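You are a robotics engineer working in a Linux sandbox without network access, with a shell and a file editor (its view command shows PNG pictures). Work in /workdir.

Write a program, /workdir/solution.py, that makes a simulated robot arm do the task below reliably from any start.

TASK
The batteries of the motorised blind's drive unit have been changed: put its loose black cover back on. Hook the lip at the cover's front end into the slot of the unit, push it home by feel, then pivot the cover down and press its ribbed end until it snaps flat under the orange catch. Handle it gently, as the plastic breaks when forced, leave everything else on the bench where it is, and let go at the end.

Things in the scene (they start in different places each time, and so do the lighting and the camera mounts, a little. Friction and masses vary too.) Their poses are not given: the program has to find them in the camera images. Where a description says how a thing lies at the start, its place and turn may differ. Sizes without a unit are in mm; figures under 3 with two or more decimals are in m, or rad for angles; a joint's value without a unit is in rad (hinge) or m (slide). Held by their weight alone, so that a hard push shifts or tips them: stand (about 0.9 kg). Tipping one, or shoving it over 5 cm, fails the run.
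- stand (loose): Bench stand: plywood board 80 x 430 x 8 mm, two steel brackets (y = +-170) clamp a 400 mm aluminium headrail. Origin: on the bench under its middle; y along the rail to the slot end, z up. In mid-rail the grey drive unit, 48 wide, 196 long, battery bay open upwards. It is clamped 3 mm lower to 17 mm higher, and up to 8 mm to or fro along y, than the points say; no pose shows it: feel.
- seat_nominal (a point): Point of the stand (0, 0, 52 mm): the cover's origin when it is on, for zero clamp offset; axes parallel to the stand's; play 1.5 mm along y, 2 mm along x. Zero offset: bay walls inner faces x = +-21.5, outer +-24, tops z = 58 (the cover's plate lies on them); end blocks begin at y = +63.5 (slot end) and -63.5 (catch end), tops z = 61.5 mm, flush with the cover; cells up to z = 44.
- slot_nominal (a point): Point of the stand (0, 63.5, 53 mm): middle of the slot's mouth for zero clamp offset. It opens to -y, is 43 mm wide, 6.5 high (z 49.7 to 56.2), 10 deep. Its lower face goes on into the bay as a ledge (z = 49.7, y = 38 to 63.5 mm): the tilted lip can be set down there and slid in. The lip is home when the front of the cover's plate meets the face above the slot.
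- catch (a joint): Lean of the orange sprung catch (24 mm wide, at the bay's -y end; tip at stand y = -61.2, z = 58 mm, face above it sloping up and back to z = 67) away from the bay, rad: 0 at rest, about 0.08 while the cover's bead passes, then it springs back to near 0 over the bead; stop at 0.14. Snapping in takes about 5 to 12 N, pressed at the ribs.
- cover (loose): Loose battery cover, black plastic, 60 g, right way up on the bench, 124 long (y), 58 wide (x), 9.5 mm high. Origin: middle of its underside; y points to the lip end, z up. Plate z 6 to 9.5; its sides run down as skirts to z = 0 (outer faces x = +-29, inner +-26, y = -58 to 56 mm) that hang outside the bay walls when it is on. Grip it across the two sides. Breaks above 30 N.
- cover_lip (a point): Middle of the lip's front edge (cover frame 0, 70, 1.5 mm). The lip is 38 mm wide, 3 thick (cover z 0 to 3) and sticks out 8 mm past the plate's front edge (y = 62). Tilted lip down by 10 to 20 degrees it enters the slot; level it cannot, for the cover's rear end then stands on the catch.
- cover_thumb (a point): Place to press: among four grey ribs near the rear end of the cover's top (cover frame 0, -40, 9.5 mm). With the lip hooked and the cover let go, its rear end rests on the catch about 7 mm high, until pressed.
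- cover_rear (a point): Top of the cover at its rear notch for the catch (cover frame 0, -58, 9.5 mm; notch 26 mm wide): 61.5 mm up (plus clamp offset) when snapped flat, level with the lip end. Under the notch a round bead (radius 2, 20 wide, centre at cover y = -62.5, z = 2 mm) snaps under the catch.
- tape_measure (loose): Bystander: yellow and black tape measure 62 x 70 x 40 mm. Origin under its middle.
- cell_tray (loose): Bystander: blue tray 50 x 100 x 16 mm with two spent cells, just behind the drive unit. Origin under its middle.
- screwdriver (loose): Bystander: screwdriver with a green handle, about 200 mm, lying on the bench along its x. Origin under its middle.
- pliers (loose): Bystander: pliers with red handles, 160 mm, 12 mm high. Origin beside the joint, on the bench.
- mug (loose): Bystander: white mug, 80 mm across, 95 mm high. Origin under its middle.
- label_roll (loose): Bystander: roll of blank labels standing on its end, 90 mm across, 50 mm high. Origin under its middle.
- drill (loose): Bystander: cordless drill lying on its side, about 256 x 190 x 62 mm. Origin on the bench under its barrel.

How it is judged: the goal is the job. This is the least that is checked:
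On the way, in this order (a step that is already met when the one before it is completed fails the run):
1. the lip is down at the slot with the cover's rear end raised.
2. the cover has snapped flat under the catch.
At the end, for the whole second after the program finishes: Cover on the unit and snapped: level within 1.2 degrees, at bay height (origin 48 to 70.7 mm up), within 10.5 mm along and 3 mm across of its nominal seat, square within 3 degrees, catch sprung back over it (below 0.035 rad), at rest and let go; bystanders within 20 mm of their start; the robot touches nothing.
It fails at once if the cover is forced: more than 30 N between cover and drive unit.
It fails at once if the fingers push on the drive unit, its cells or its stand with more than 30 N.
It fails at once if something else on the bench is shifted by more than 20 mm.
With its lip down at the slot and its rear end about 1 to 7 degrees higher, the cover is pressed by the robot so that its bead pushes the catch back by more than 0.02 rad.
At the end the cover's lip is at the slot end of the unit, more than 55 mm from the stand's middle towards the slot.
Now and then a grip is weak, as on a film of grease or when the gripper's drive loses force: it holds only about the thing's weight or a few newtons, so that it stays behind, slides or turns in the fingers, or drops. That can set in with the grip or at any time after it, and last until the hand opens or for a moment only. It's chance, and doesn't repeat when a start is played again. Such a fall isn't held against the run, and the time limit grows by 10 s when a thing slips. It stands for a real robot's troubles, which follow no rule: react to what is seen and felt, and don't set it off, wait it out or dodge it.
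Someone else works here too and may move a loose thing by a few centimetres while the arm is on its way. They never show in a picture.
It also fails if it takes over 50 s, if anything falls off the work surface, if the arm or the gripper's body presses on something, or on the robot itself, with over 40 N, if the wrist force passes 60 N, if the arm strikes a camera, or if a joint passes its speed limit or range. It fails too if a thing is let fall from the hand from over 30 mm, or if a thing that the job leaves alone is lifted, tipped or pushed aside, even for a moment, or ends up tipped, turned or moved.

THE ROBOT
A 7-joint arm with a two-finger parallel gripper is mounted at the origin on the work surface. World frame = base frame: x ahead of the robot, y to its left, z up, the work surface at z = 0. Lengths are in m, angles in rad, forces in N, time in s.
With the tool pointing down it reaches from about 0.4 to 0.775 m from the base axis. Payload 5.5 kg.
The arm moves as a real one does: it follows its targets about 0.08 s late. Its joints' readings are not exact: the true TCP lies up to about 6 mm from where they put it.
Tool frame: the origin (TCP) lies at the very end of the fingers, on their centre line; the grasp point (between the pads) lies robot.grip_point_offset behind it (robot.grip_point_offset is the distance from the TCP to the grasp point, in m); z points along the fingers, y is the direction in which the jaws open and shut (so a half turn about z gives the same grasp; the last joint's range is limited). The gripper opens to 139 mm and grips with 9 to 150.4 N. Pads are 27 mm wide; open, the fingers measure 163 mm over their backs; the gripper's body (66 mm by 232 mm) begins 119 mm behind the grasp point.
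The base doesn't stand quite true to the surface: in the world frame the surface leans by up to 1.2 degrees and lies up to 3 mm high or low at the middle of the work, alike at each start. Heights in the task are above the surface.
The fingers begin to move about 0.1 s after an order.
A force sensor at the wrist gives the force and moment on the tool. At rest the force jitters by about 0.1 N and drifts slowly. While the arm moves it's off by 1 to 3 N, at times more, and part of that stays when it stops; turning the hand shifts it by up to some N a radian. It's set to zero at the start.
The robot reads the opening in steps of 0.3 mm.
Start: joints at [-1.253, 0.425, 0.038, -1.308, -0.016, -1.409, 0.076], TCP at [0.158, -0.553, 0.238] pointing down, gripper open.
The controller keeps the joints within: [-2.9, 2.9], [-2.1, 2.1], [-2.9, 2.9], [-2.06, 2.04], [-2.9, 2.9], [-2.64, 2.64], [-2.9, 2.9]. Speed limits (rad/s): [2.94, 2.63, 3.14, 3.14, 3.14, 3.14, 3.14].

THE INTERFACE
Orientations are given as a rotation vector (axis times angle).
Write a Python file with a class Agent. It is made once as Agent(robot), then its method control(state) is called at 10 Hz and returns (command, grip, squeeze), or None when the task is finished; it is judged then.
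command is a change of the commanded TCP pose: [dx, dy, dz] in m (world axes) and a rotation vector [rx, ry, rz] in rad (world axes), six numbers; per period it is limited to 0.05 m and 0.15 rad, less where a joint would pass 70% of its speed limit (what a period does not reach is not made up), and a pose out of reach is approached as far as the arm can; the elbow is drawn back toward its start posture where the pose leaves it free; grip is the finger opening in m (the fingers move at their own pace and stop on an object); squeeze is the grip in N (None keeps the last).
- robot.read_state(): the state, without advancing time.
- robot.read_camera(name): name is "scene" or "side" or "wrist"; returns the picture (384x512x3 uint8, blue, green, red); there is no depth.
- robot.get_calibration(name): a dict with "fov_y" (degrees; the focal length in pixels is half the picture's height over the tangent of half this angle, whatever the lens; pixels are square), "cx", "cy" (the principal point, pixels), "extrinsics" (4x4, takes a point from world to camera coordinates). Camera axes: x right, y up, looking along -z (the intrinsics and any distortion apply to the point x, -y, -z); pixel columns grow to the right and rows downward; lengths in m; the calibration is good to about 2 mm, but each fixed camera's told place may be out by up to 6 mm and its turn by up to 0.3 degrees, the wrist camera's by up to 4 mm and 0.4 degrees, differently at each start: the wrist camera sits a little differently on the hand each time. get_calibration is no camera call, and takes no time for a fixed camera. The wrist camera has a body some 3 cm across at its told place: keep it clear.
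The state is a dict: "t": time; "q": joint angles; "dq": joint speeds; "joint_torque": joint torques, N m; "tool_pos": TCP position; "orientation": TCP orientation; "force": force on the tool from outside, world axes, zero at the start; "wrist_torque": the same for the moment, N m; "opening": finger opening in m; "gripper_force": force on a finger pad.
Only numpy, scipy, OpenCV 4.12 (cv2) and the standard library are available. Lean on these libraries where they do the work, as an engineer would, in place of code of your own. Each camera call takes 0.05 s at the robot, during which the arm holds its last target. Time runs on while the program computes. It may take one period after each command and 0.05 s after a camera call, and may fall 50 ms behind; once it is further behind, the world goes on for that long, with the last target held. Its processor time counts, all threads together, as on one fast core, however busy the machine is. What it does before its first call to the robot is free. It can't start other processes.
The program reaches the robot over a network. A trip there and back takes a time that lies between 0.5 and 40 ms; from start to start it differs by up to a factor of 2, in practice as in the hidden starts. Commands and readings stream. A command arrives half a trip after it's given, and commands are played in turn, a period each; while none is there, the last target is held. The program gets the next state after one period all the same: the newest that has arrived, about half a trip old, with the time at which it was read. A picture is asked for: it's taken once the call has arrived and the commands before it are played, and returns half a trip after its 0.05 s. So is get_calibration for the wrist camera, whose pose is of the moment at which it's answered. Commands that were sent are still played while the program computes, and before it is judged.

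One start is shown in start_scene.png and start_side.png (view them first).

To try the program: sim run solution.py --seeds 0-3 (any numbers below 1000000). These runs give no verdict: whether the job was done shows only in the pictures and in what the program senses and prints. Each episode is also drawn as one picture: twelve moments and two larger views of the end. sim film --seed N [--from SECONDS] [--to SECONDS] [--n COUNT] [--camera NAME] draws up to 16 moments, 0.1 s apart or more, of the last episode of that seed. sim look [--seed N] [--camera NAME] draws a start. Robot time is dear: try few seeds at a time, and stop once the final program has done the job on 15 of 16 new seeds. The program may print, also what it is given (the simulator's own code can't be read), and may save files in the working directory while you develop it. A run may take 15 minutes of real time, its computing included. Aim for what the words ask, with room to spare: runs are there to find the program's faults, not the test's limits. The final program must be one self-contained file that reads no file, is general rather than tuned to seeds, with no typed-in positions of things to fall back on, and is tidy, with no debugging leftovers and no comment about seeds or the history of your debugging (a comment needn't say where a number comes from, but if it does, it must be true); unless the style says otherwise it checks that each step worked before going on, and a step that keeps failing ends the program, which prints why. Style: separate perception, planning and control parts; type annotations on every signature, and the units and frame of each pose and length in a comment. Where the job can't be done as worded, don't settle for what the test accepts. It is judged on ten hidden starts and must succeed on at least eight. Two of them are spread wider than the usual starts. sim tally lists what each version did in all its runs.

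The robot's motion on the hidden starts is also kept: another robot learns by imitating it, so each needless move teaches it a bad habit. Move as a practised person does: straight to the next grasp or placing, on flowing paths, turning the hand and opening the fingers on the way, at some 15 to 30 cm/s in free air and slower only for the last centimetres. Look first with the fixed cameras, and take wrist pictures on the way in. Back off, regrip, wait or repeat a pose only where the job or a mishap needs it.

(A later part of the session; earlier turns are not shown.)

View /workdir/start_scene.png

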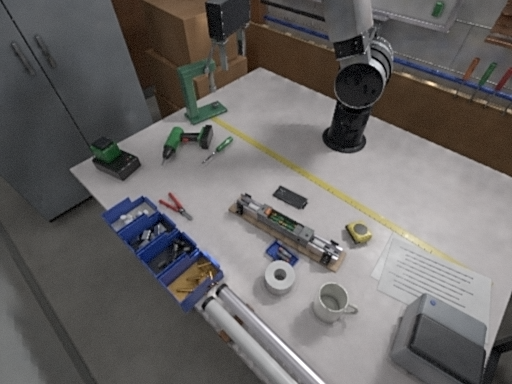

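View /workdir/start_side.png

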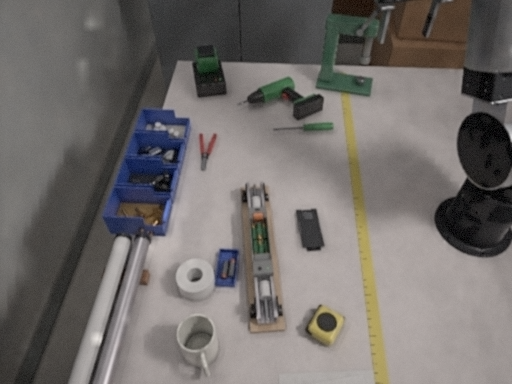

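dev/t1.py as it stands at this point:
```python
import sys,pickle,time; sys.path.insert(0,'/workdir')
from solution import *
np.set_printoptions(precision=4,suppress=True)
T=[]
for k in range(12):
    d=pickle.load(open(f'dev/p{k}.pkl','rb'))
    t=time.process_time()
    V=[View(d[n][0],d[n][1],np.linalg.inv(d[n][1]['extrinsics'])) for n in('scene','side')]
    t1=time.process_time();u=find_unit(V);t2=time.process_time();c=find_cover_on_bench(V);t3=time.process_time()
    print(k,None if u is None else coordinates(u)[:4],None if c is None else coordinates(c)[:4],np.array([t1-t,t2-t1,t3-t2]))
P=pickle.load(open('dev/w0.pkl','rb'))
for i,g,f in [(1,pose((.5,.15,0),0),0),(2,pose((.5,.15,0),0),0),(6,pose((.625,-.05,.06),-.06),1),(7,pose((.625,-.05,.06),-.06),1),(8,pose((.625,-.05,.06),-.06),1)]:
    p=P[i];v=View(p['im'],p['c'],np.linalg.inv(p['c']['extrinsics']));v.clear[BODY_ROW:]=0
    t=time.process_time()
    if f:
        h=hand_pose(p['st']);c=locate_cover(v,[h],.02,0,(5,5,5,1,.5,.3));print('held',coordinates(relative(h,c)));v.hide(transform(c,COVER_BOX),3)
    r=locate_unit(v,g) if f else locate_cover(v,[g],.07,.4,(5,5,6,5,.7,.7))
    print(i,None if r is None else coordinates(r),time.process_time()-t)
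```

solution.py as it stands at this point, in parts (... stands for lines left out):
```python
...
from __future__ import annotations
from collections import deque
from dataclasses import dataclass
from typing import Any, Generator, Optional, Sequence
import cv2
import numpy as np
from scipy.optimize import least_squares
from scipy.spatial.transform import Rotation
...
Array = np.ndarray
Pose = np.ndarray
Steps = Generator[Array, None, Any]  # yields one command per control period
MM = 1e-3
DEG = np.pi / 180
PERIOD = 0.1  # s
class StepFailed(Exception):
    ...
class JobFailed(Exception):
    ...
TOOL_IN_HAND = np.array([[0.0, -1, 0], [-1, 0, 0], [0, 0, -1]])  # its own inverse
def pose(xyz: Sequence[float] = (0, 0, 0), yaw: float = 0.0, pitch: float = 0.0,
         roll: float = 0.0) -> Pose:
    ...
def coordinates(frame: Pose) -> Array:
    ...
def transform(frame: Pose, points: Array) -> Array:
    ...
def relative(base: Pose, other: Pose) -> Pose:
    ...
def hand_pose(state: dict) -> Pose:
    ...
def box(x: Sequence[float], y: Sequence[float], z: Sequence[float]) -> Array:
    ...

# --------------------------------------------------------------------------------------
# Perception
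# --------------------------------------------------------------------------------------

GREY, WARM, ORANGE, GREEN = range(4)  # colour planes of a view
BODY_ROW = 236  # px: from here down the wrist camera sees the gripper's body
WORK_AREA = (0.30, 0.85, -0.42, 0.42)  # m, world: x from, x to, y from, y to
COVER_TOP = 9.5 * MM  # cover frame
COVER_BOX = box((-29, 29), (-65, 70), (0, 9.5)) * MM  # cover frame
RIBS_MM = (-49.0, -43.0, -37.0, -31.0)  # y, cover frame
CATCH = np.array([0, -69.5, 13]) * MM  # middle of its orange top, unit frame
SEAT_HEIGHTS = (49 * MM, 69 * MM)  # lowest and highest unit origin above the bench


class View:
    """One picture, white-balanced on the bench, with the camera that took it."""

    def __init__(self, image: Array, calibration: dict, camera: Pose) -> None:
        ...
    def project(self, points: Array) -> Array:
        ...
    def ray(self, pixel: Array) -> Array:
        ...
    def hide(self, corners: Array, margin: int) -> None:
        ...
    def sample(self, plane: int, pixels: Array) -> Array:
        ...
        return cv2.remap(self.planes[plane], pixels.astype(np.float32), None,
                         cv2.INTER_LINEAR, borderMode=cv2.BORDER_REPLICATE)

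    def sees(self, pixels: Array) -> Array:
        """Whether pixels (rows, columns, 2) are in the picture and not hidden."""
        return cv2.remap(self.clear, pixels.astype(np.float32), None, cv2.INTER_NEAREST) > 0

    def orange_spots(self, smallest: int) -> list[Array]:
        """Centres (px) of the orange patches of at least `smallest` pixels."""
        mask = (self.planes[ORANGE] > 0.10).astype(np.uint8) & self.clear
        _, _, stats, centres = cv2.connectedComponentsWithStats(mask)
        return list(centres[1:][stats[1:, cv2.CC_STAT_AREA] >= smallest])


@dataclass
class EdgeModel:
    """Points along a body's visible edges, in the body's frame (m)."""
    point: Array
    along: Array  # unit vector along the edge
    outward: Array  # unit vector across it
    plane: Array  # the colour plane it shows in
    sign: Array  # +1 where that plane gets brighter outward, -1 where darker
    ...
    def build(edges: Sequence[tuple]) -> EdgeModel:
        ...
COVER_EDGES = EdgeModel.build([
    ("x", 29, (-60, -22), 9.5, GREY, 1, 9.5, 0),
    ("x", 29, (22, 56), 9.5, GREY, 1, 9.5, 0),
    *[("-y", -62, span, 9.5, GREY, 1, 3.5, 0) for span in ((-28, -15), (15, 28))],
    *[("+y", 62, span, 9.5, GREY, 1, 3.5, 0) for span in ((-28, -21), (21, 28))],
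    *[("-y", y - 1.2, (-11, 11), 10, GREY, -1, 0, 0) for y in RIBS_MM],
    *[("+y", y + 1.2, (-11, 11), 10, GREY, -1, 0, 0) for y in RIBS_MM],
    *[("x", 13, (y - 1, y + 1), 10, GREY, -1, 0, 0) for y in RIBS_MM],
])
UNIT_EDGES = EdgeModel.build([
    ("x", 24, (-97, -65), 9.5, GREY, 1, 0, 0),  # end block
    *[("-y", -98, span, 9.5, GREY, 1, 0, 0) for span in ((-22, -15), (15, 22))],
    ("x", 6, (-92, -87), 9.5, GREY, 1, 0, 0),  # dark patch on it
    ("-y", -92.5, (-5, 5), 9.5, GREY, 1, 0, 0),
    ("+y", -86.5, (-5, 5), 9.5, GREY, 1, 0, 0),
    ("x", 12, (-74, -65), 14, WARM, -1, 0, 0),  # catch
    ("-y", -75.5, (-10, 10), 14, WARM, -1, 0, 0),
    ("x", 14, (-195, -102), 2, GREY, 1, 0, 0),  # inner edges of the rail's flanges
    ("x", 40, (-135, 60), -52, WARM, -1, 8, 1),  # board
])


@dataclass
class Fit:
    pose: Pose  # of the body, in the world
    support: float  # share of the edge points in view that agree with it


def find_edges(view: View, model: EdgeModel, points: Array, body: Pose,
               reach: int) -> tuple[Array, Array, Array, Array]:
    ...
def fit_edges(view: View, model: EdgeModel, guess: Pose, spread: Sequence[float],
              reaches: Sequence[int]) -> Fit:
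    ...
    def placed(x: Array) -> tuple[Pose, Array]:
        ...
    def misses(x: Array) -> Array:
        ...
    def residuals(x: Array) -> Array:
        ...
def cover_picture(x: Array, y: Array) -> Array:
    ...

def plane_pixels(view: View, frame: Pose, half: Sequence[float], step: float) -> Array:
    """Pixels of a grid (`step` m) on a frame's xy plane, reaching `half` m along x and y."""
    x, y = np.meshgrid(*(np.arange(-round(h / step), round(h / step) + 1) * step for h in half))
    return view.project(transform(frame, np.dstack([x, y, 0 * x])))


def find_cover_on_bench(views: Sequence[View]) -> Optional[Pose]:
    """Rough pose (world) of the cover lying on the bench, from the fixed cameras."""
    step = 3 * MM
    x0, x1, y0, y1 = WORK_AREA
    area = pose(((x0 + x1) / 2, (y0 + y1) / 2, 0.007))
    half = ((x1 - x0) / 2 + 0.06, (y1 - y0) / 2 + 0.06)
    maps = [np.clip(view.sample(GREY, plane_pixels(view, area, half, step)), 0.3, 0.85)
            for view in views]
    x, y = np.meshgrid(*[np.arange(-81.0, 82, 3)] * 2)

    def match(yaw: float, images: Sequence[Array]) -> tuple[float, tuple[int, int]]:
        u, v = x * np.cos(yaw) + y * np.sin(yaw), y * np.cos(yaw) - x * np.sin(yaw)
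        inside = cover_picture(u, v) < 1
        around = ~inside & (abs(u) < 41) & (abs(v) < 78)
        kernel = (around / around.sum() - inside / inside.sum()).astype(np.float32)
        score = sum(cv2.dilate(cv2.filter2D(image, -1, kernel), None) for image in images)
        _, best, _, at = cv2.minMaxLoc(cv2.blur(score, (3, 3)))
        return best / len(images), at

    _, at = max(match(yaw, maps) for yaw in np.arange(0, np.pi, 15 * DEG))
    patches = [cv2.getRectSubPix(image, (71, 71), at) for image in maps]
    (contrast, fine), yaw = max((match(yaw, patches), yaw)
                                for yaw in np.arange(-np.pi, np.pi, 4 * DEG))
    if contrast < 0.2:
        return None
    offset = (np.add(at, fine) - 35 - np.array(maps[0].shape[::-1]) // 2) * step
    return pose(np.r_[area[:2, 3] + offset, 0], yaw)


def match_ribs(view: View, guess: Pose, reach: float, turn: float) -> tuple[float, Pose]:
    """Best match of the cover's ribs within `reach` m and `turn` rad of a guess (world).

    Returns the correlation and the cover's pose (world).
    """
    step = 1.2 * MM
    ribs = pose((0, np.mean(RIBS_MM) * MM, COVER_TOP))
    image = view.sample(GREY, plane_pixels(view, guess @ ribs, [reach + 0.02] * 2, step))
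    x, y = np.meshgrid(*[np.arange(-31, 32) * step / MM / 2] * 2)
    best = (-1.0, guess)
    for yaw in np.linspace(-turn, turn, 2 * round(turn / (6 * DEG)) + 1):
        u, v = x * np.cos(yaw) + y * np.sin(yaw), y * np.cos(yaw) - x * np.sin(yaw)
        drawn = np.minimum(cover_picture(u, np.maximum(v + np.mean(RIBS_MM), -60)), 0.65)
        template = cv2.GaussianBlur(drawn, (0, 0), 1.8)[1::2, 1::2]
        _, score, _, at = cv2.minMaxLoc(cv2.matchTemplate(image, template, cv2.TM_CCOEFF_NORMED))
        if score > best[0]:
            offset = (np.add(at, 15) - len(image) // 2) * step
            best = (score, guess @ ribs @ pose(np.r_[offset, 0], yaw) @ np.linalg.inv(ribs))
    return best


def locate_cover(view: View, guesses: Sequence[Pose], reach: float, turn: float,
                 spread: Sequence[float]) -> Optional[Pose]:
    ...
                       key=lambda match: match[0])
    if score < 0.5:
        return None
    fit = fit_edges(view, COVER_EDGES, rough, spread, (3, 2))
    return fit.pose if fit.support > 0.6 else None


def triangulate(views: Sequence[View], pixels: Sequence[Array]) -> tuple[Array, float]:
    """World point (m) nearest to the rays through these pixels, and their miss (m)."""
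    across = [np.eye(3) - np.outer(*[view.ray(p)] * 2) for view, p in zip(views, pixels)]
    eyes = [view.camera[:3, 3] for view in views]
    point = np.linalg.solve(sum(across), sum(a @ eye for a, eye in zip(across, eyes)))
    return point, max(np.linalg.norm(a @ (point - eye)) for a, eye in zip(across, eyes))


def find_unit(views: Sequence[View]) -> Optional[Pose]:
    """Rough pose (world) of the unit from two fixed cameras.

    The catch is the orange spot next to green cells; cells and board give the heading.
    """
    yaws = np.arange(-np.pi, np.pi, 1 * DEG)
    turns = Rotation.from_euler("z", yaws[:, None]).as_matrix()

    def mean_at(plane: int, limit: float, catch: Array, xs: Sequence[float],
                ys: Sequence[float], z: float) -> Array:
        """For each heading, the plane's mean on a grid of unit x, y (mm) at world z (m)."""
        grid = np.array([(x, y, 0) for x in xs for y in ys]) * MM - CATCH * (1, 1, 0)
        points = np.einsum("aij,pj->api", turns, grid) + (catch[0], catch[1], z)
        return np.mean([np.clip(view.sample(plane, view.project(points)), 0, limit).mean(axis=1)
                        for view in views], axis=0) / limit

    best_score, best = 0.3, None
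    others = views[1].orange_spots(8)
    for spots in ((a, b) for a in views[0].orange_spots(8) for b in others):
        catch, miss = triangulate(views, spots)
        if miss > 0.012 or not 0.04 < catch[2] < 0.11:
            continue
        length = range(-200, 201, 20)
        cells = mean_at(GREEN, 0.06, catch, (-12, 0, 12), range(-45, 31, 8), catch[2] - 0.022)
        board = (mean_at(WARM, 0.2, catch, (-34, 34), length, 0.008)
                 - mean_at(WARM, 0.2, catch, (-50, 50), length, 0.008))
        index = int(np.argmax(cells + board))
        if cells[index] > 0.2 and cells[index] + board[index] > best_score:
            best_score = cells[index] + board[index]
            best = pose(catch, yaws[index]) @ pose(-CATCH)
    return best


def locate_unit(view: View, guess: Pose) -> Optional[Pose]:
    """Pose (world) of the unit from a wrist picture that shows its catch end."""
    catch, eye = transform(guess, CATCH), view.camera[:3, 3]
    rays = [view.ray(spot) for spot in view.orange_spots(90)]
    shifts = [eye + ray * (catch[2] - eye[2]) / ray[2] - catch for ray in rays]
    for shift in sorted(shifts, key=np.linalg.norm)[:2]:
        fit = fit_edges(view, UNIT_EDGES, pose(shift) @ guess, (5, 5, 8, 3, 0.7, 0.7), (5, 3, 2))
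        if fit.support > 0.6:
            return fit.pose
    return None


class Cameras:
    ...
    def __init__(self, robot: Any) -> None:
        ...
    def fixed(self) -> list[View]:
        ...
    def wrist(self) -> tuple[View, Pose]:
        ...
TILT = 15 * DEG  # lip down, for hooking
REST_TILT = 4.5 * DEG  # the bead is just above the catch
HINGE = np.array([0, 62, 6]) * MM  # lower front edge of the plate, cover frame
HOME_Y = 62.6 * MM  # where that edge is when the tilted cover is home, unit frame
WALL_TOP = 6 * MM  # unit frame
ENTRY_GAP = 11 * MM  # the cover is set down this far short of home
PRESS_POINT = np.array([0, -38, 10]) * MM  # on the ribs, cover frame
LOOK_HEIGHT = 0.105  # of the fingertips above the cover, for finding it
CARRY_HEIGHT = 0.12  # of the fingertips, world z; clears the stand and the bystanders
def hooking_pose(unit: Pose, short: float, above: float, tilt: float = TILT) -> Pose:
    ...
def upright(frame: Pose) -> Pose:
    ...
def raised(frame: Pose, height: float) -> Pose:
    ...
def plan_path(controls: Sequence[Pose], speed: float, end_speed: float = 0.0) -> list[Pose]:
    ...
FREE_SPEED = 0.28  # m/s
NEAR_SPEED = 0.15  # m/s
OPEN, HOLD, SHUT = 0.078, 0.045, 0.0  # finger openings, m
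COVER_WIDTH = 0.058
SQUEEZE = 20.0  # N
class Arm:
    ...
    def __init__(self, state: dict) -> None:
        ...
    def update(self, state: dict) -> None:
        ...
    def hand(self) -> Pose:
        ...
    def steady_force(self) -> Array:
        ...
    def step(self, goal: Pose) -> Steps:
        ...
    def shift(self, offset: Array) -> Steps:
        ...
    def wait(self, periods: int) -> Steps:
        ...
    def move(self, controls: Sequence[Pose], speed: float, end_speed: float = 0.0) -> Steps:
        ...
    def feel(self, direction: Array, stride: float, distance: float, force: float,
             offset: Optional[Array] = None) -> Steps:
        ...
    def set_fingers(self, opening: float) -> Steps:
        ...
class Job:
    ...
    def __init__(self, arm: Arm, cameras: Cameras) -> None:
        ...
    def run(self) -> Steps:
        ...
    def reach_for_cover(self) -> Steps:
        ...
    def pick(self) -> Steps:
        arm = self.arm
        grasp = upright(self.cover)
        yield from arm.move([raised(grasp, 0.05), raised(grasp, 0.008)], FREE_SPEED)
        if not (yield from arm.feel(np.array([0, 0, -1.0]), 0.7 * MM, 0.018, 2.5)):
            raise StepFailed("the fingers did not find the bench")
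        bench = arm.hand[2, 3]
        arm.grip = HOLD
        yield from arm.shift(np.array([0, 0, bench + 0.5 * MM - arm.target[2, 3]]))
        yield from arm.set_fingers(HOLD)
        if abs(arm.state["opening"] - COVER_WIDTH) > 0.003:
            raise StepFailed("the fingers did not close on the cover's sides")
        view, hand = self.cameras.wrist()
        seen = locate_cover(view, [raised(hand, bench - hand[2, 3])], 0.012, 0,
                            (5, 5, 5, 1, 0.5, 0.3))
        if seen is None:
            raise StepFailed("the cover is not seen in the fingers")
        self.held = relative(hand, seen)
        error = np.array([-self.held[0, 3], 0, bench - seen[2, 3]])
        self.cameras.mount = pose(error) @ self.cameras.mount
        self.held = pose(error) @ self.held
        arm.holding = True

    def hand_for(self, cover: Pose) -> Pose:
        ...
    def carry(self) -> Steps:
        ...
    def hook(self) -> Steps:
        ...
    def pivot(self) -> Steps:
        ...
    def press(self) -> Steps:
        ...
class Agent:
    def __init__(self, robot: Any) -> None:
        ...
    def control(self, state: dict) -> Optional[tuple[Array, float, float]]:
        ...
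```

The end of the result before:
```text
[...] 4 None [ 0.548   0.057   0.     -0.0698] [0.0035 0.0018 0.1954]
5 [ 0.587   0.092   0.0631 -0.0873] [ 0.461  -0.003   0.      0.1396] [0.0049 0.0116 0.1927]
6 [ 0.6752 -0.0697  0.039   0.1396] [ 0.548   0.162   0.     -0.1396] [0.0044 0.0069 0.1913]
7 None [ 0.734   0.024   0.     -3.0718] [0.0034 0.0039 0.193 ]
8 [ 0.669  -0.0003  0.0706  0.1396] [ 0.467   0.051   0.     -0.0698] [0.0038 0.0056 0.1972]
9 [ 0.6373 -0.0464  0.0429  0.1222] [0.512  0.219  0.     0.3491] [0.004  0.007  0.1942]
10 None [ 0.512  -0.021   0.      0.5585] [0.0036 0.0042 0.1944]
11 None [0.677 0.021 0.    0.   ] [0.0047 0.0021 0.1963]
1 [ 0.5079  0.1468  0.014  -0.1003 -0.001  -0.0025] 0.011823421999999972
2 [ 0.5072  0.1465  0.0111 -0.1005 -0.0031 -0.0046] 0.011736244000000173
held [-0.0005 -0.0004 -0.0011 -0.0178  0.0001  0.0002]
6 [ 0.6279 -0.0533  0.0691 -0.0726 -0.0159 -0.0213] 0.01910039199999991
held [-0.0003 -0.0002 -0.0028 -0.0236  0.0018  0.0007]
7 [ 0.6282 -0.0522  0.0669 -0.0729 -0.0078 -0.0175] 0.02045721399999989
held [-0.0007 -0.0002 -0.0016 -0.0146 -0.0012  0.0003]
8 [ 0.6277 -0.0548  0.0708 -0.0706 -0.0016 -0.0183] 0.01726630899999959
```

```bash
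cd /workdir; cat > dev/t2.py <<'E'
import sys,pickle,time; sys.path.insert(0,'/workdir')
from solution import *
T=[]
for k in (0,4,7,10,11,1):
    d=pickle.load(open(f'dev/p{k}.pkl','rb'))
    col=[]
    for n in('scene','side'):
        v=View(d[n][0],d[n][1],np.linalg.inv(d[n][1]['extrinsics']))
        px=plane_pixels(v,pose((.6,0,.06)),(.15,.15),.001)
        im=cv2.remap(d[n][0],px.astype('f4'),None,1)
        o=v.sample(ORANGE,px);g=v.sample(GREEN,px)
        col+=[im,np.clip(np.dstack([(o>.1)*255,g*2500,o*1200]),0,255).astype('u1')]
    T.append(np.vstack(col))
cv2.imwrite('dev/a.png',np.hstack(T))
E
python3 dev/t2.py
```

View /workdir/dev/a.png

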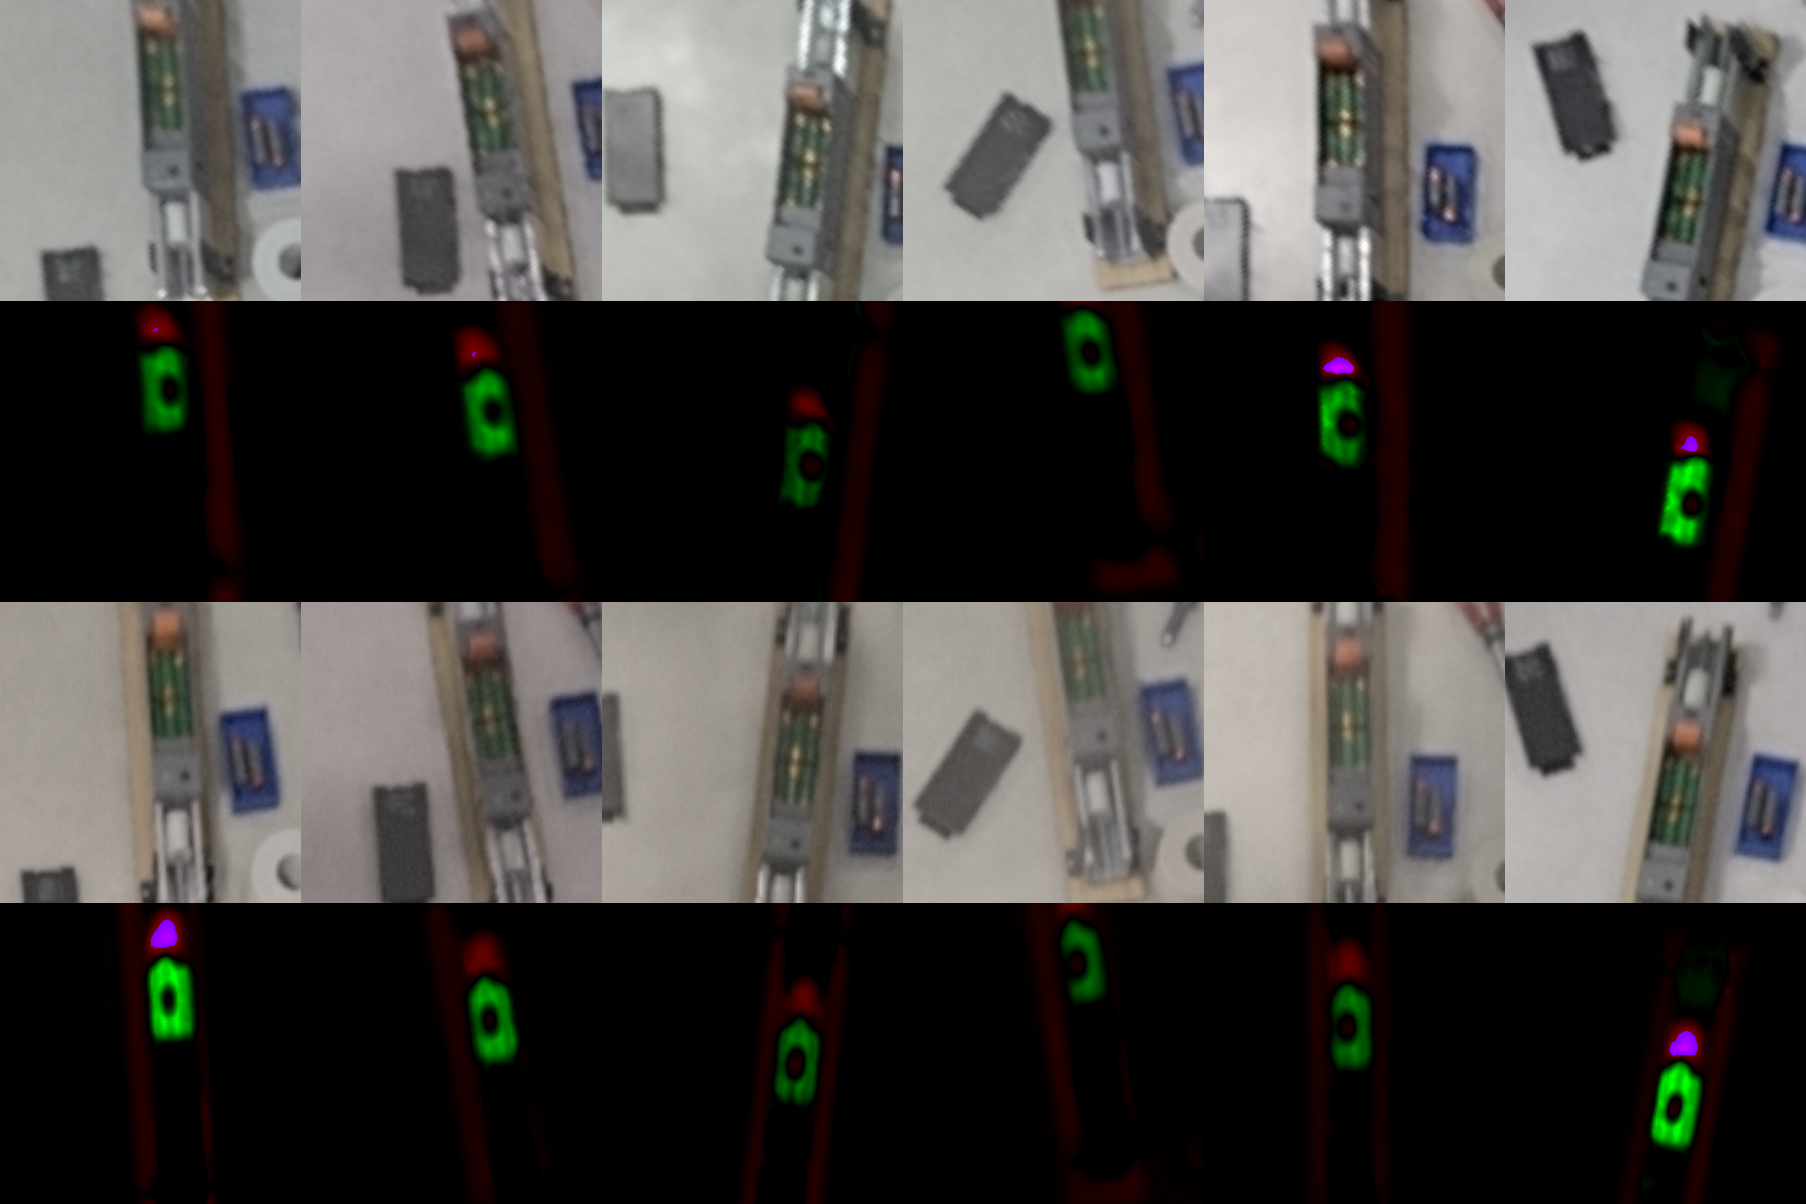

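```bash
cd /workdir; python3 - <<'E'
s=open('solution.py').read()
a=s.index('    def orange_spots'); b=s.index('@dataclass\nclass EdgeModel')
s=s[:a]+'''    def orange_spots(self, size: float) -> list[Array]:
        """Centres (px) of the most orange spots, of about `size` px in radius."""
        orange = np.maximum(self.planes[ORANGE], 0) * self.clear
        spots = cv2.GaussianBlur(orange, (0, 0), size / 2)
        peaks = np.argwhere((spots > 0.03) & (spots == cv2.dilate(spots, np.ones((7, 7)))))
        peaks = peaks[np.argsort(-spots[tuple(peaks.T)])]
        return list(peaks[:30, ::-1].astype(float))


'''+s[b:]
s=s.replace('orange_spots(8)','orange_spots(3)').replace('orange_spots(90)','orange_spots(9)')
s=s.replace('''    maps = [np.clip(view.sample(GREY, plane_pixels(view, area, half, step)), 0.3, 0.85)
            for view in views]
''','''    maps = []  # 0 on the bench, 1 on what is dark and colourless, negative on colour
    for view in views:
        pixels = plane_pixels(view, area, half, step)
        grey = view.sample(GREY, pixels)
        bench = cv2.blur(cv2.morphologyEx(grey, cv2.MORPH_CLOSE, np.ones((31, 31))), (9, 9))
        colour = abs(view.sample(WARM, pixels)) / (grey + 0.05) + 3 * view.sample(GREEN, pixels).clip(0)
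        maps.append((np.clip((0.85 - grey / bench) / 0.25, 0, 1), np.clip((colour - 0.08) / 0.1, 0, 1)))
''')
a=s.index('def find_cover_on_bench'); b=s.index('def match_ribs')
s=s[:a]+'''def find_cover_on_bench(views: Sequence[View]) -> Optional[Pose]:
    """Rough pose (world) of the cover lying on the bench, from the fixed cameras.

    It is the colourless shape of the right outline that is darker than the bench round
    it. Glare can wipe it out in one camera, so each camera is searched on its own.
    """
    step = 3 * MM
    x0, x1, y0, y1 = WORK_AREA
    area = pose(((x0 + x1) / 2, (y0 + y1) / 2, 0.007))
    x, y = np.meshgrid(*[np.arange(-81.0, 82, step / MM)] * 2)

    def match(yaw: float, darkness: Array, scale: int) -> tuple[float, tuple[int, int], float]:
        u, v = x * np.cos(yaw) + y * np.sin(yaw), y * np.cos(yaw) - x * np.sin(yaw)
        inside = cover_picture(u, v) < 1
        around = ~inside & (abs(u) < 41) & (abs(v) < 78)
        kernel = shrink((inside / inside.sum() - around / around.sum()), scale) * scale ** 2
        _, score, _, at = cv2.minMaxLoc(cv2.filter2D(darkness, -1, kernel))
        return score, at, yaw

    def shrink(image: Array, scale: int) -> Array:
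        return cv2.blur(image.astype(np.float32), (scale, scale))[::scale, ::scale]

    best_score, best = 0.55, None
    for view in views:
        pixels = plane_pixels(view, area, ((x1 - x0) / 2, (y1 - y0) / 2), step)
        grey = view.sample(GREY, pixels)
        bench = cv2.morphologyEx(grey, cv2.MORPH_CLOSE, np.ones((31, 31))) + 0.01
        colour = abs(view.sample(WARM, pixels)) / (grey + 0.05)
        darkness = (np.clip((0.85 - grey / bench) / 0.25, 0, 1)
                    * np.clip((0.25 - colour) / 0.1, 0, 1))
        coarse = shrink(darkness, 3)
        at = 3 * np.array(max(match(yaw, coarse, 3) for yaw in np.arange(0, np.pi, 15 * DEG))[1])
        patch = cv2.getRectSubPix(darkness, (71, 71), at.tolist())
        score, fine, yaw = max(match(yaw, patch, 1) for yaw in np.arange(-np.pi, np.pi, 4 * DEG))
        if score > best_score:
            offset = (at + fine - 35 - np.array(grey.shape[::-1]) // 2) * step
            best_score, best = score, pose(np.r_[area[:2, 3] + offset, 0], yaw)
    return best


'''+s[b:]
s=s.replace("WORK_AREA = (0.30, 0.85, -0.42, 0.42)","WORK_AREA = (0.24, 0.88, -0.46, 0.46)")
open('solution.py','w').write(s)
E
python3 dev/t1.py
cat > dev/draw.py <<'E'
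import sys; sys.path.insert(0,'/workdir')
from solution import *
def draw(im,v,items,box_=(170,60,140,190),k=5):
    x0,y0,w,h=box_
    o=cv2.resize(im[y0:y0+h,x0:x0+w],None,fx=k,fy=k,interpolation=cv2.INTER_CUBIC);o=(255*(o/255.)**.7).astype('u1')
    for m,T in items:
        if T is None: continue
        eye=relative(T,v.camera)[:3,3];fo=np.sum((eye-m.point)*m.outward,1)>0
        pts=m.point-np.outer(m.wall*fo,(0,0,1))
        e,n,vis,f=find_edges(v,m,pts,T,2)
        for p,q,a,b in zip(v.project(transform(T,pts)),e,vis,f):
            P=lambda p:tuple(((p-(x0,y0)+.5)*k-.5).round().astype(int).tolist())
            if a: cv2.circle(o,P(p),1,(0,0,255),-1)
            if b: cv2.circle(o,P(q),1,(0,255,0),-1)
    return o
E
cat > dev/t3.py <<'E'
from draw import *
import pickle
P=pickle.load(open('dev/w0.pkl','rb'));O=[]
for i,g,f in [(1,pose((.5,.15,0),0),0),(2,pose((.5,.15,0),0),0),(7,pose((.625,-.05,.06),-.06),1)]:
    p=P[i];v=View(p['im'],p['c'],np.linalg.inv(p['c']['extrinsics']));v.clear[BODY_ROW:]=0
    if f:
        h=hand_pose(p['st']);c=locate_cover(v,[h],.02,0,(5,5,5,1,.5,.3));it=[(COVER_EDGES,c),(UNIT_EDGES,locate_unit(v,g))]
    else: it=[(COVER_EDGES,locate_cover(v,[g],.07,.4,(5,5,6,5,.7,.7)))]
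    O.append(draw(p['im'],v,it,(185,20,110,220)))
cv2.imwrite('dev/a.png',np.hstack(O))
E
python3 dev/t3.py
```

View /workdir/dev/a.png

```text
0 None [ 0.5     0.144   0.     -0.0698] [0.0102 0.0425 0.1503]
1 [0.6188 0.0536 0.0376 0.1745] [ 0.479  -0.09    0.     -0.2793] [0.008  0.0609 0.1449]
2 [ 0.6511 -0.0191  0.0597 -0.1745] [ 0.494   0.036   0.     -0.3491] [0.0054 0.0595 0.1471]
3 [0.533  0.0564 0.0474 0.0349] [ 0.419  -0.105   0.     -0.2793] [0.0038 0.0511 0.1456]
4 [ 0.642  -0.0263  0.055  -0.1745] [ 0.551   0.06    0.     -0.0698] [0.0038 0.0374 0.1479]
5 [ 0.5865  0.0904  0.0584 -0.0873] [0.461  0.     0.     0.1396] [0.0038 0.0631 0.1439]
6 [ 0.6753 -0.0697  0.0395  0.1396] [ 0.545   0.162   0.     -0.1396] [0.0037 0.046  0.1446]
7 None [ 0.434  -0.036   0.     -0.0698] [0.0035 0.033  0.1462]
8 [0.668  0.0024 0.0743 0.1571] [ 0.464   0.051   0.     -0.0698] [0.0036 0.0622 0.1464]
9 [ 0.6379 -0.046   0.0451  0.1222] [0.515  0.222  0.     0.3491] [0.0035 0.038  0.1463]
10 None [ 0.509  -0.018   0.      0.5585] [0.0036 0.0417 0.1447]
11 None [0.437 0.087 0.    0.   ] [0.0039 0.0333 0.1457]
1 [ 0.5079  0.1468  0.014  -0.1003 -0.001  -0.0025] 0.011036213000000128
2 [ 0.5072  0.1465  0.0111 -0.1005 -0.0031 -0.0046] 0.011485963000000154
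held [-0.0005 -0.0004 -0.0011 -0.0178  0.0001  0.0002]
6 [ 0.6279 -0.0533  0.0692 -0.0725 -0.0159 -0.0211] 0.019147722000000034
held [-0.0003 -0.0002 -0.0028 -0.0236  0.0018  0.0007]
7 [ 0.6283 -0.0522  0.067  -0.0735 -0.0078 -0.0181] 0.020224383999999596
held [-0.0007 -0.0002 -0.0016 -0.0146 -0.0012  0.0003]
8 [ 0.6277 -0.0548  0.0711 -0.0707 -0.0022 -0.019 ] 0.01886534200000023
```

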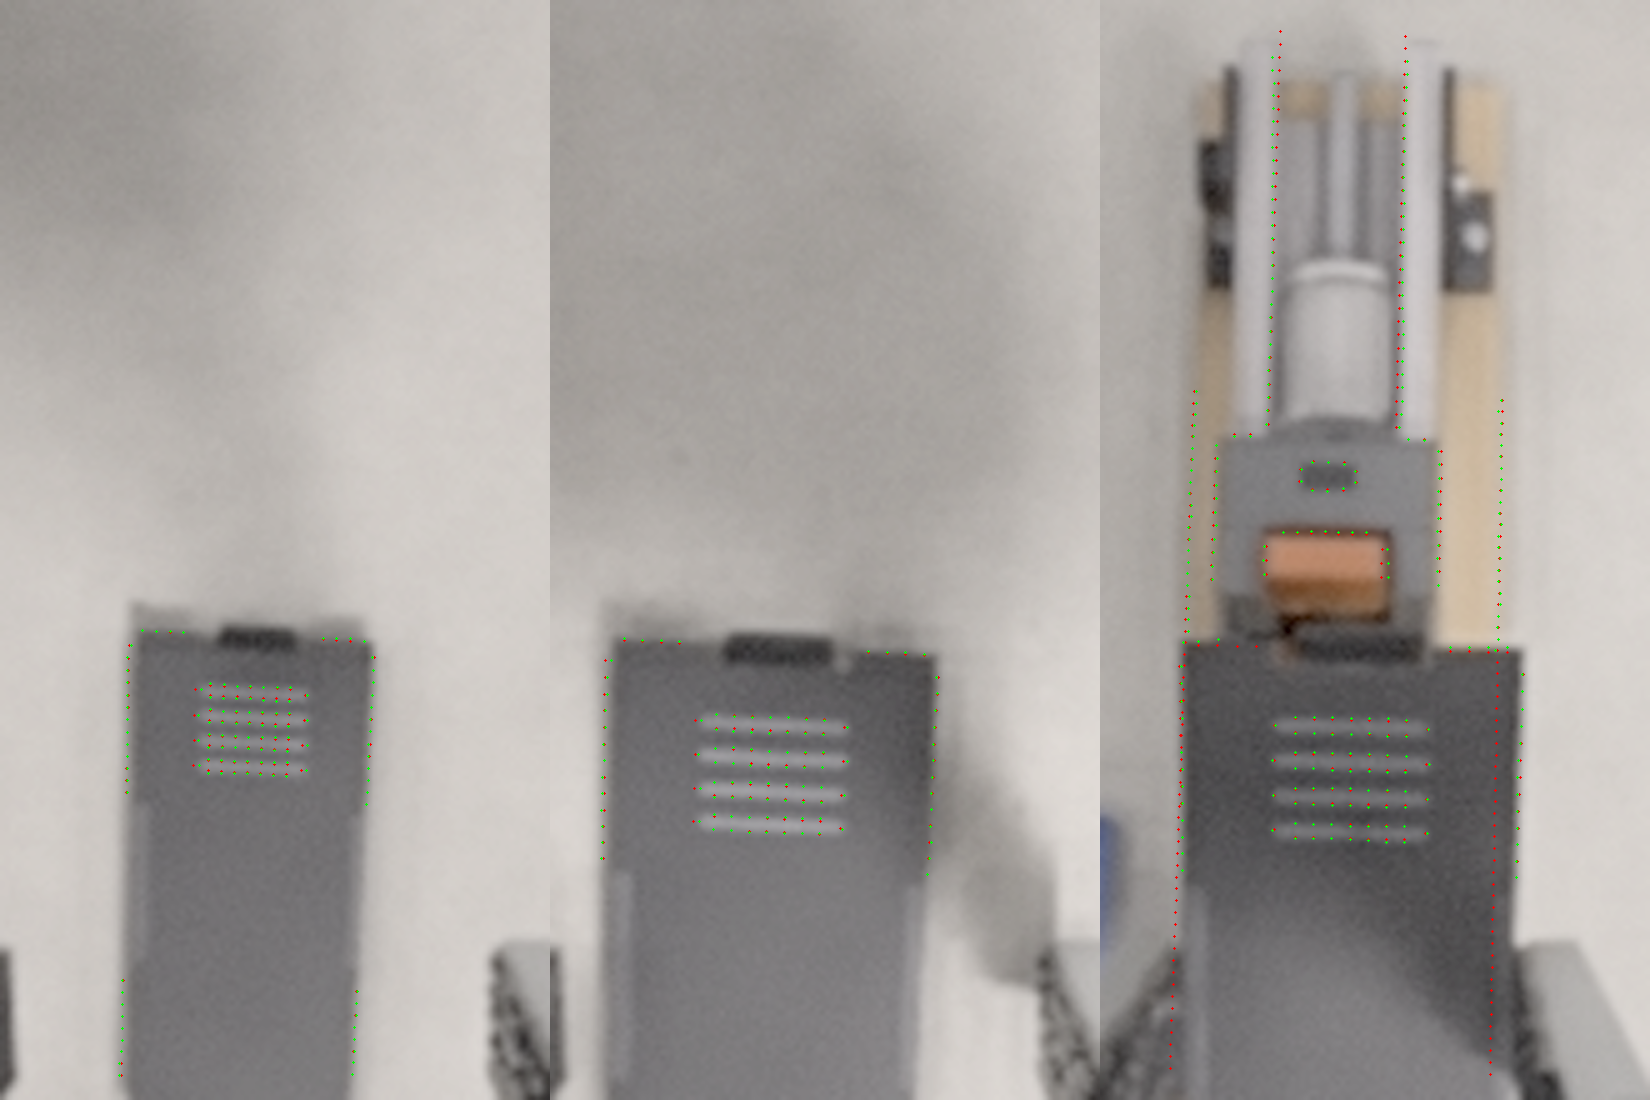

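```bash
cd /workdir; cat > dev/t4.py <<'E'
from draw import *
import pickle
np.set_printoptions(precision=4,suppress=True)
for k in range(12):
    d=pickle.load(open(f'dev/p{k}.pkl','rb'))
    V=[View(d[n][0],d[n][1],np.linalg.inv(d[n][1]['extrinsics'])) for n in('scene','side')]
    A,B=[v.orange_spots(3) for v in V]
    print(k,len(A),len(B))
    for i,a in enumerate(A):
        for j,b in enumerate(B):
            c,m=triangulate(V,(a,b))
            if m<.015 and .5<c[0]<.72 and -.2<c[1]<.1 and 0.02<c[2]<.12: print('  ',i,j,c,round(m,4),V[0].planes[ORANGE][int(a[1]),int(a[0])],V[1].planes[ORANGE][int(b[1]),int(b[0])])
E
python3 dev/t4.py
```

```text
0 30 30
1 30 30
   27 0 [ 0.6309 -0.0148  0.0506] 0.0016 0.12000056 0.15208718
2 30 30
   3 0 [ 0.639  -0.0875  0.0727] 0.0008 0.13741192 0.15047084
3 30 30
   14 5 [ 0.5354 -0.013   0.0604] 0.0002 0.10641472 0.15669501
4 30 30
   21 21 [ 0.6299 -0.0947  0.068 ] 0.0036 0.09904613 0.083226696
5 30 30
   16 20 [0.5805 0.0212 0.0714] 0.0005 0.19090961 0.14957686
6 30 30
   19 7 [ 0.6849 -0.1385  0.0525] 0.0022 0.11687494 0.14581352
7 30 30
8 30 30
   3 0 [ 0.6789 -0.0662  0.0873] 0.0043 0.11094841 0.1456115
9 30 30
   4 25 [ 0.6464 -0.1149  0.0581] 0.0043 0.13387896 0.112895384
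10 30 30
11 30 30
```

```bash
cd /workdir; python3 - <<'E'
s=open('solution.py').read()
a=s.index('    def orange_spots'); b=s.index('@dataclass\nclass EdgeModel')
s=s[:a]+'''    def orange_spots(self, size: float, height: float) -> list[Array]:
        """Orange spots of about `size` px in radius in the work area.

        They are returned as world points (m), taken to lie at this world `height` (m).
        """
        spots = cv2.GaussianBlur(np.maximum(self.planes[ORANGE], 0) * self.clear, (0, 0), size / 2)
        peaks = np.argwhere((spots > 0.03) & (spots == cv2.dilate(spots, np.ones((7, 7)))))
        rays = np.c_[(peaks[:, ::-1] - self.centre) / self.focal, np.ones(len(peaks))]
        rays = rays @ self.to_camera[:3, :3]
        eye = self.camera[:3, 3]
        x0, x1, y0, y1 = WORK_AREA
        return [p for p in eye + rays * (height - eye[2]) / rays[:, 2:]
                if x0 < p[0] < x1 and y0 < p[1] < y1]


'''+s[b:]
a=s.index('    def ray('); b=s.index('    def hide'); s=s[:a]+s[b:]
a=s.index('def triangulate'); b=s.index('def find_unit'); s=s[:a]+s[b:]
a=s.index('    best_score, best = 0.3, None'); b=s.index('        length = range')
s=s[:a]+'''    best_score, best = 0.3, None
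    first, second = (view.orange_spots(3, SEAT_HEIGHT + CATCH[2]) for view in views)
    for catch in [(a + b) / 2 for a in first for b in second if np.linalg.norm(a - b) < 0.035]:
'''+s[b:]
s=s.replace("SEAT_HEIGHTS = (49 * MM, 69 * MM)  # lowest and highest unit origin above the bench","SEAT_HEIGHT = 59 * MM  # unit origin above the bench, in the middle of the clamp's range")
s=s.replace('''    catch, eye = transform(guess, CATCH), view.camera[:3, 3]
    rays = [view.ray(spot) for spot in view.orange_spots(90)]
    shifts = [eye + ray * (catch[2] - eye[2]) / ray[2] - catch for ray in rays]
    for shift in sorted(shifts, key=np.linalg.norm)[:2]:
        fit = fit_edges(view, UNIT_EDGES, pose(shift) @ guess, (5, 5, 8, 3, 0.7, 0.7), (5, 3, 2))
        if fit.support > 0.6:
            return fit.pose
    return None
''','''    catch = transform(guess, CATCH)
    shifts = [spot - catch for spot in view.orange_spots(12, catch[2])]
    fits = [fit_edges(view, UNIT_EDGES, pose(shift) @ guess, (5, 5, 8, 3, 0.7, 0.7), (5, 3, 2))
            for shift in sorted(shifts, key=np.linalg.norm)[:3] if np.linalg.norm(shift) < 0.08]
    best = max(fits, key=lambda fit: fit.support, default=None)
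    return best.pose if best and best.support > 0.6 else None
''')
s=s.replace('''        arm.holding = True
''','''        self.unit[2, 3] = bench + SEAT_HEIGHT
        arm.holding = True
''')
open('solution.py','w').write(s)
E
python3 dev/t1.py
cat > dev/tail.py <<'E'

# ---- development wrapper ----
import pickle as _pk, os as _os, time as _tm
np.set_printoptions(precision=2,suppress=True,linewidth=170)
_L=dict(pics=[],log=[],ev=[]); _S=dict(phase='',t=0)
def _c(T):
    if T is None: return None
    c=coordinates(T); return np.r_[c[:3]*1e3,c[3:]/DEG]
def _wrapf(name):
    f=globals()[name]
    def g(*a,**k):
        t=_tm.process_time(); r=f(*a,**k)
        print('  %.1f'%_S['t'],name,_c(r),'cpu %.3f'%(_tm.process_time()-t)); _L['ev'].append((len(_L['pics'])-1,name,a[1:],r)); return r
    globals()[name]=g
for _n in ('locate_cover','locate_unit','find_unit','find_cover_on_bench'): _wrapf(_n)
def _wrapg(name):
    f=getattr(Job,name)
    def g(self,*a,**k):
        _S['phase']=name; print('%.1f'%_S['t'],name,'held',_c(self.held))
        return (yield from f(self,*a,**k))
    setattr(Job,name,g)
import inspect as _in
for _n,_f in list(vars(Job).items()):
    if _in.isgeneratorfunction(_f) and _n!='run': _wrapg(_n)
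_vi=View.__init__
def _vi2(self,im,cal,cam):
    _vi(self,im,cal,cam); _L['pics'].append(dict(im=im,cal=cal,cam=cam,t=_S['t'],phase=_S['phase'],st=_S.get('st')))
View.__init__=_vi2
_ct=Agent.control
def _ct2(self,st):
    _S['t']=st['t']; _S['st']=st
    try: r=_ct(self,st)
    except Exception:
        import traceback; print(traceback.format_exc()); r=None
    _L['log'].append(dict(st=st,target=self.arm.target.copy(),phase=_S['phase'],unit=self.job.unit.copy(),held=self.job.held.copy(),grip=self.arm.grip))
    if r is None or st['t']>49:
        k=len([f for f in _os.listdir('/workdir/dev') if f.startswith('r') and f.endswith('.pkl')])
        _pk.dump(_L,open('/workdir/dev/r%d.pkl'%k,'wb')); print('saved r%d'%k); return None
    return r
Agent.control=_ct2
E
cat > dev/go.sh <<'E'
cd /workdir; cat solution.py dev/tail.py $2 > dev_run.py; sim run dev_run.py --seeds $1
E
cat > dev/lg.py <<'E'
from draw import *
import pickle,sys
np.set_printoptions(precision=1,suppress=True,linewidth=170,floatmode='fixed')
L=pickle.load(open(f'/workdir/dev/r{sys.argv[1]}.pkl','rb'));t0,t1=map(float,sys.argv[2:4])
prev=None
for l in L['log']:
    st=l['st']
    if t0<=st['t']<=t1 and prev:
        h=hand_pose(st);U=l['unit']
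        print('%.2f %-6s'%(st['t'],l['phase'][:6]),'tcp',relative(U,h)[:3,3]*1e3,'err',U[:3,:3].T@(h[:3,3]-prev['target'][:3,3])*1e3,'hinge',transform(relative(U,h@l['held']),HINGE)*1e3,'F',U[:3,:3].T@st['force'],'op %.1f gf %.1f'%(st['opening']*1e3,st['gripper_force']))
    prev=l
E
```

```text
0 [ 0.619  -0.0422  0.059  -0.0698] [ 0.5     0.144   0.     -0.0698] [0.0081 0.0155 0.1505]
1 [0.6211 0.067  0.059  0.2094] [ 0.479  -0.09    0.     -0.2793] [0.0049 0.0149 0.155 ]
2 [ 0.6508 -0.0195  0.059  -0.1745] [ 0.494   0.036   0.     -0.3491] [0.004  0.0926 0.15  ]
3 [0.5354 0.0641 0.059  0.0524] [ 0.419  -0.105   0.     -0.2793] [0.0037 0.0337 0.1516]
4 [ 0.6422 -0.023   0.059  -0.1745] [ 0.551   0.06    0.     -0.0698] [0.0037 0.0151 0.1518]
5 [ 0.5866  0.0908  0.059  -0.0873] [0.461  0.     0.     0.1396] [0.0039 0.0783 0.1529]
6 [ 0.6763 -0.0543  0.059   0.1571] [ 0.545   0.162   0.     -0.1396] [0.0048 0.0284 0.1527]
7 [0.646  0.0262 0.059  0.1222] [ 0.434  -0.036   0.     -0.0698] [0.0039 0.0151 0.1543]
8 [ 0.6675 -0.0082  0.059   0.1222] [ 0.464   0.051   0.     -0.0698] [0.0039 0.0204 0.1544]
9 [ 0.6388 -0.0348  0.059   0.1396] [0.515  0.222  0.     0.3491] [0.0039 0.06   0.1533]
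10 [ 0.6334 -0.0795  0.059  -0.1222] [ 0.509  -0.018   0.      0.5585] [0.0039 0.0203 0.1557]
11 [ 0.5933 -0.0088  0.059  -0.    ] [0.437 0.087 0.    0.   ] [0.004  0.0164 0.1521]
1 [ 0.5079  0.1468  0.014  -0.1003 -0.001  -0.0025] 0.012871784000000108
2 [ 0.5072  0.1465  0.0111 -0.1005 -0.0031 -0.0046] 0.012464814999999962
held [-0.0005 -0.0004 -0.0011 -0.0178  0.0001  0.0002]
Traceback (most recent call last):
  File "/workdir/dev/t1.py", line 17, in <module>
    r=locate_unit(v,g) if f else locate_cover(v,[g],.07,.4,(5,5,6,5,.7,.7))
      ~~~~~~~~~~~^^^^^
  File "/workdir/solution.py", line 393, in locate_unit
    rays = [view.ray(spot) for spot in view.orange_spots(9)]
                                       ~~~~~~~~~~~~~~~~~^^^
TypeError: View.orange_spots() missing 1 required positional argument: 'height'
```

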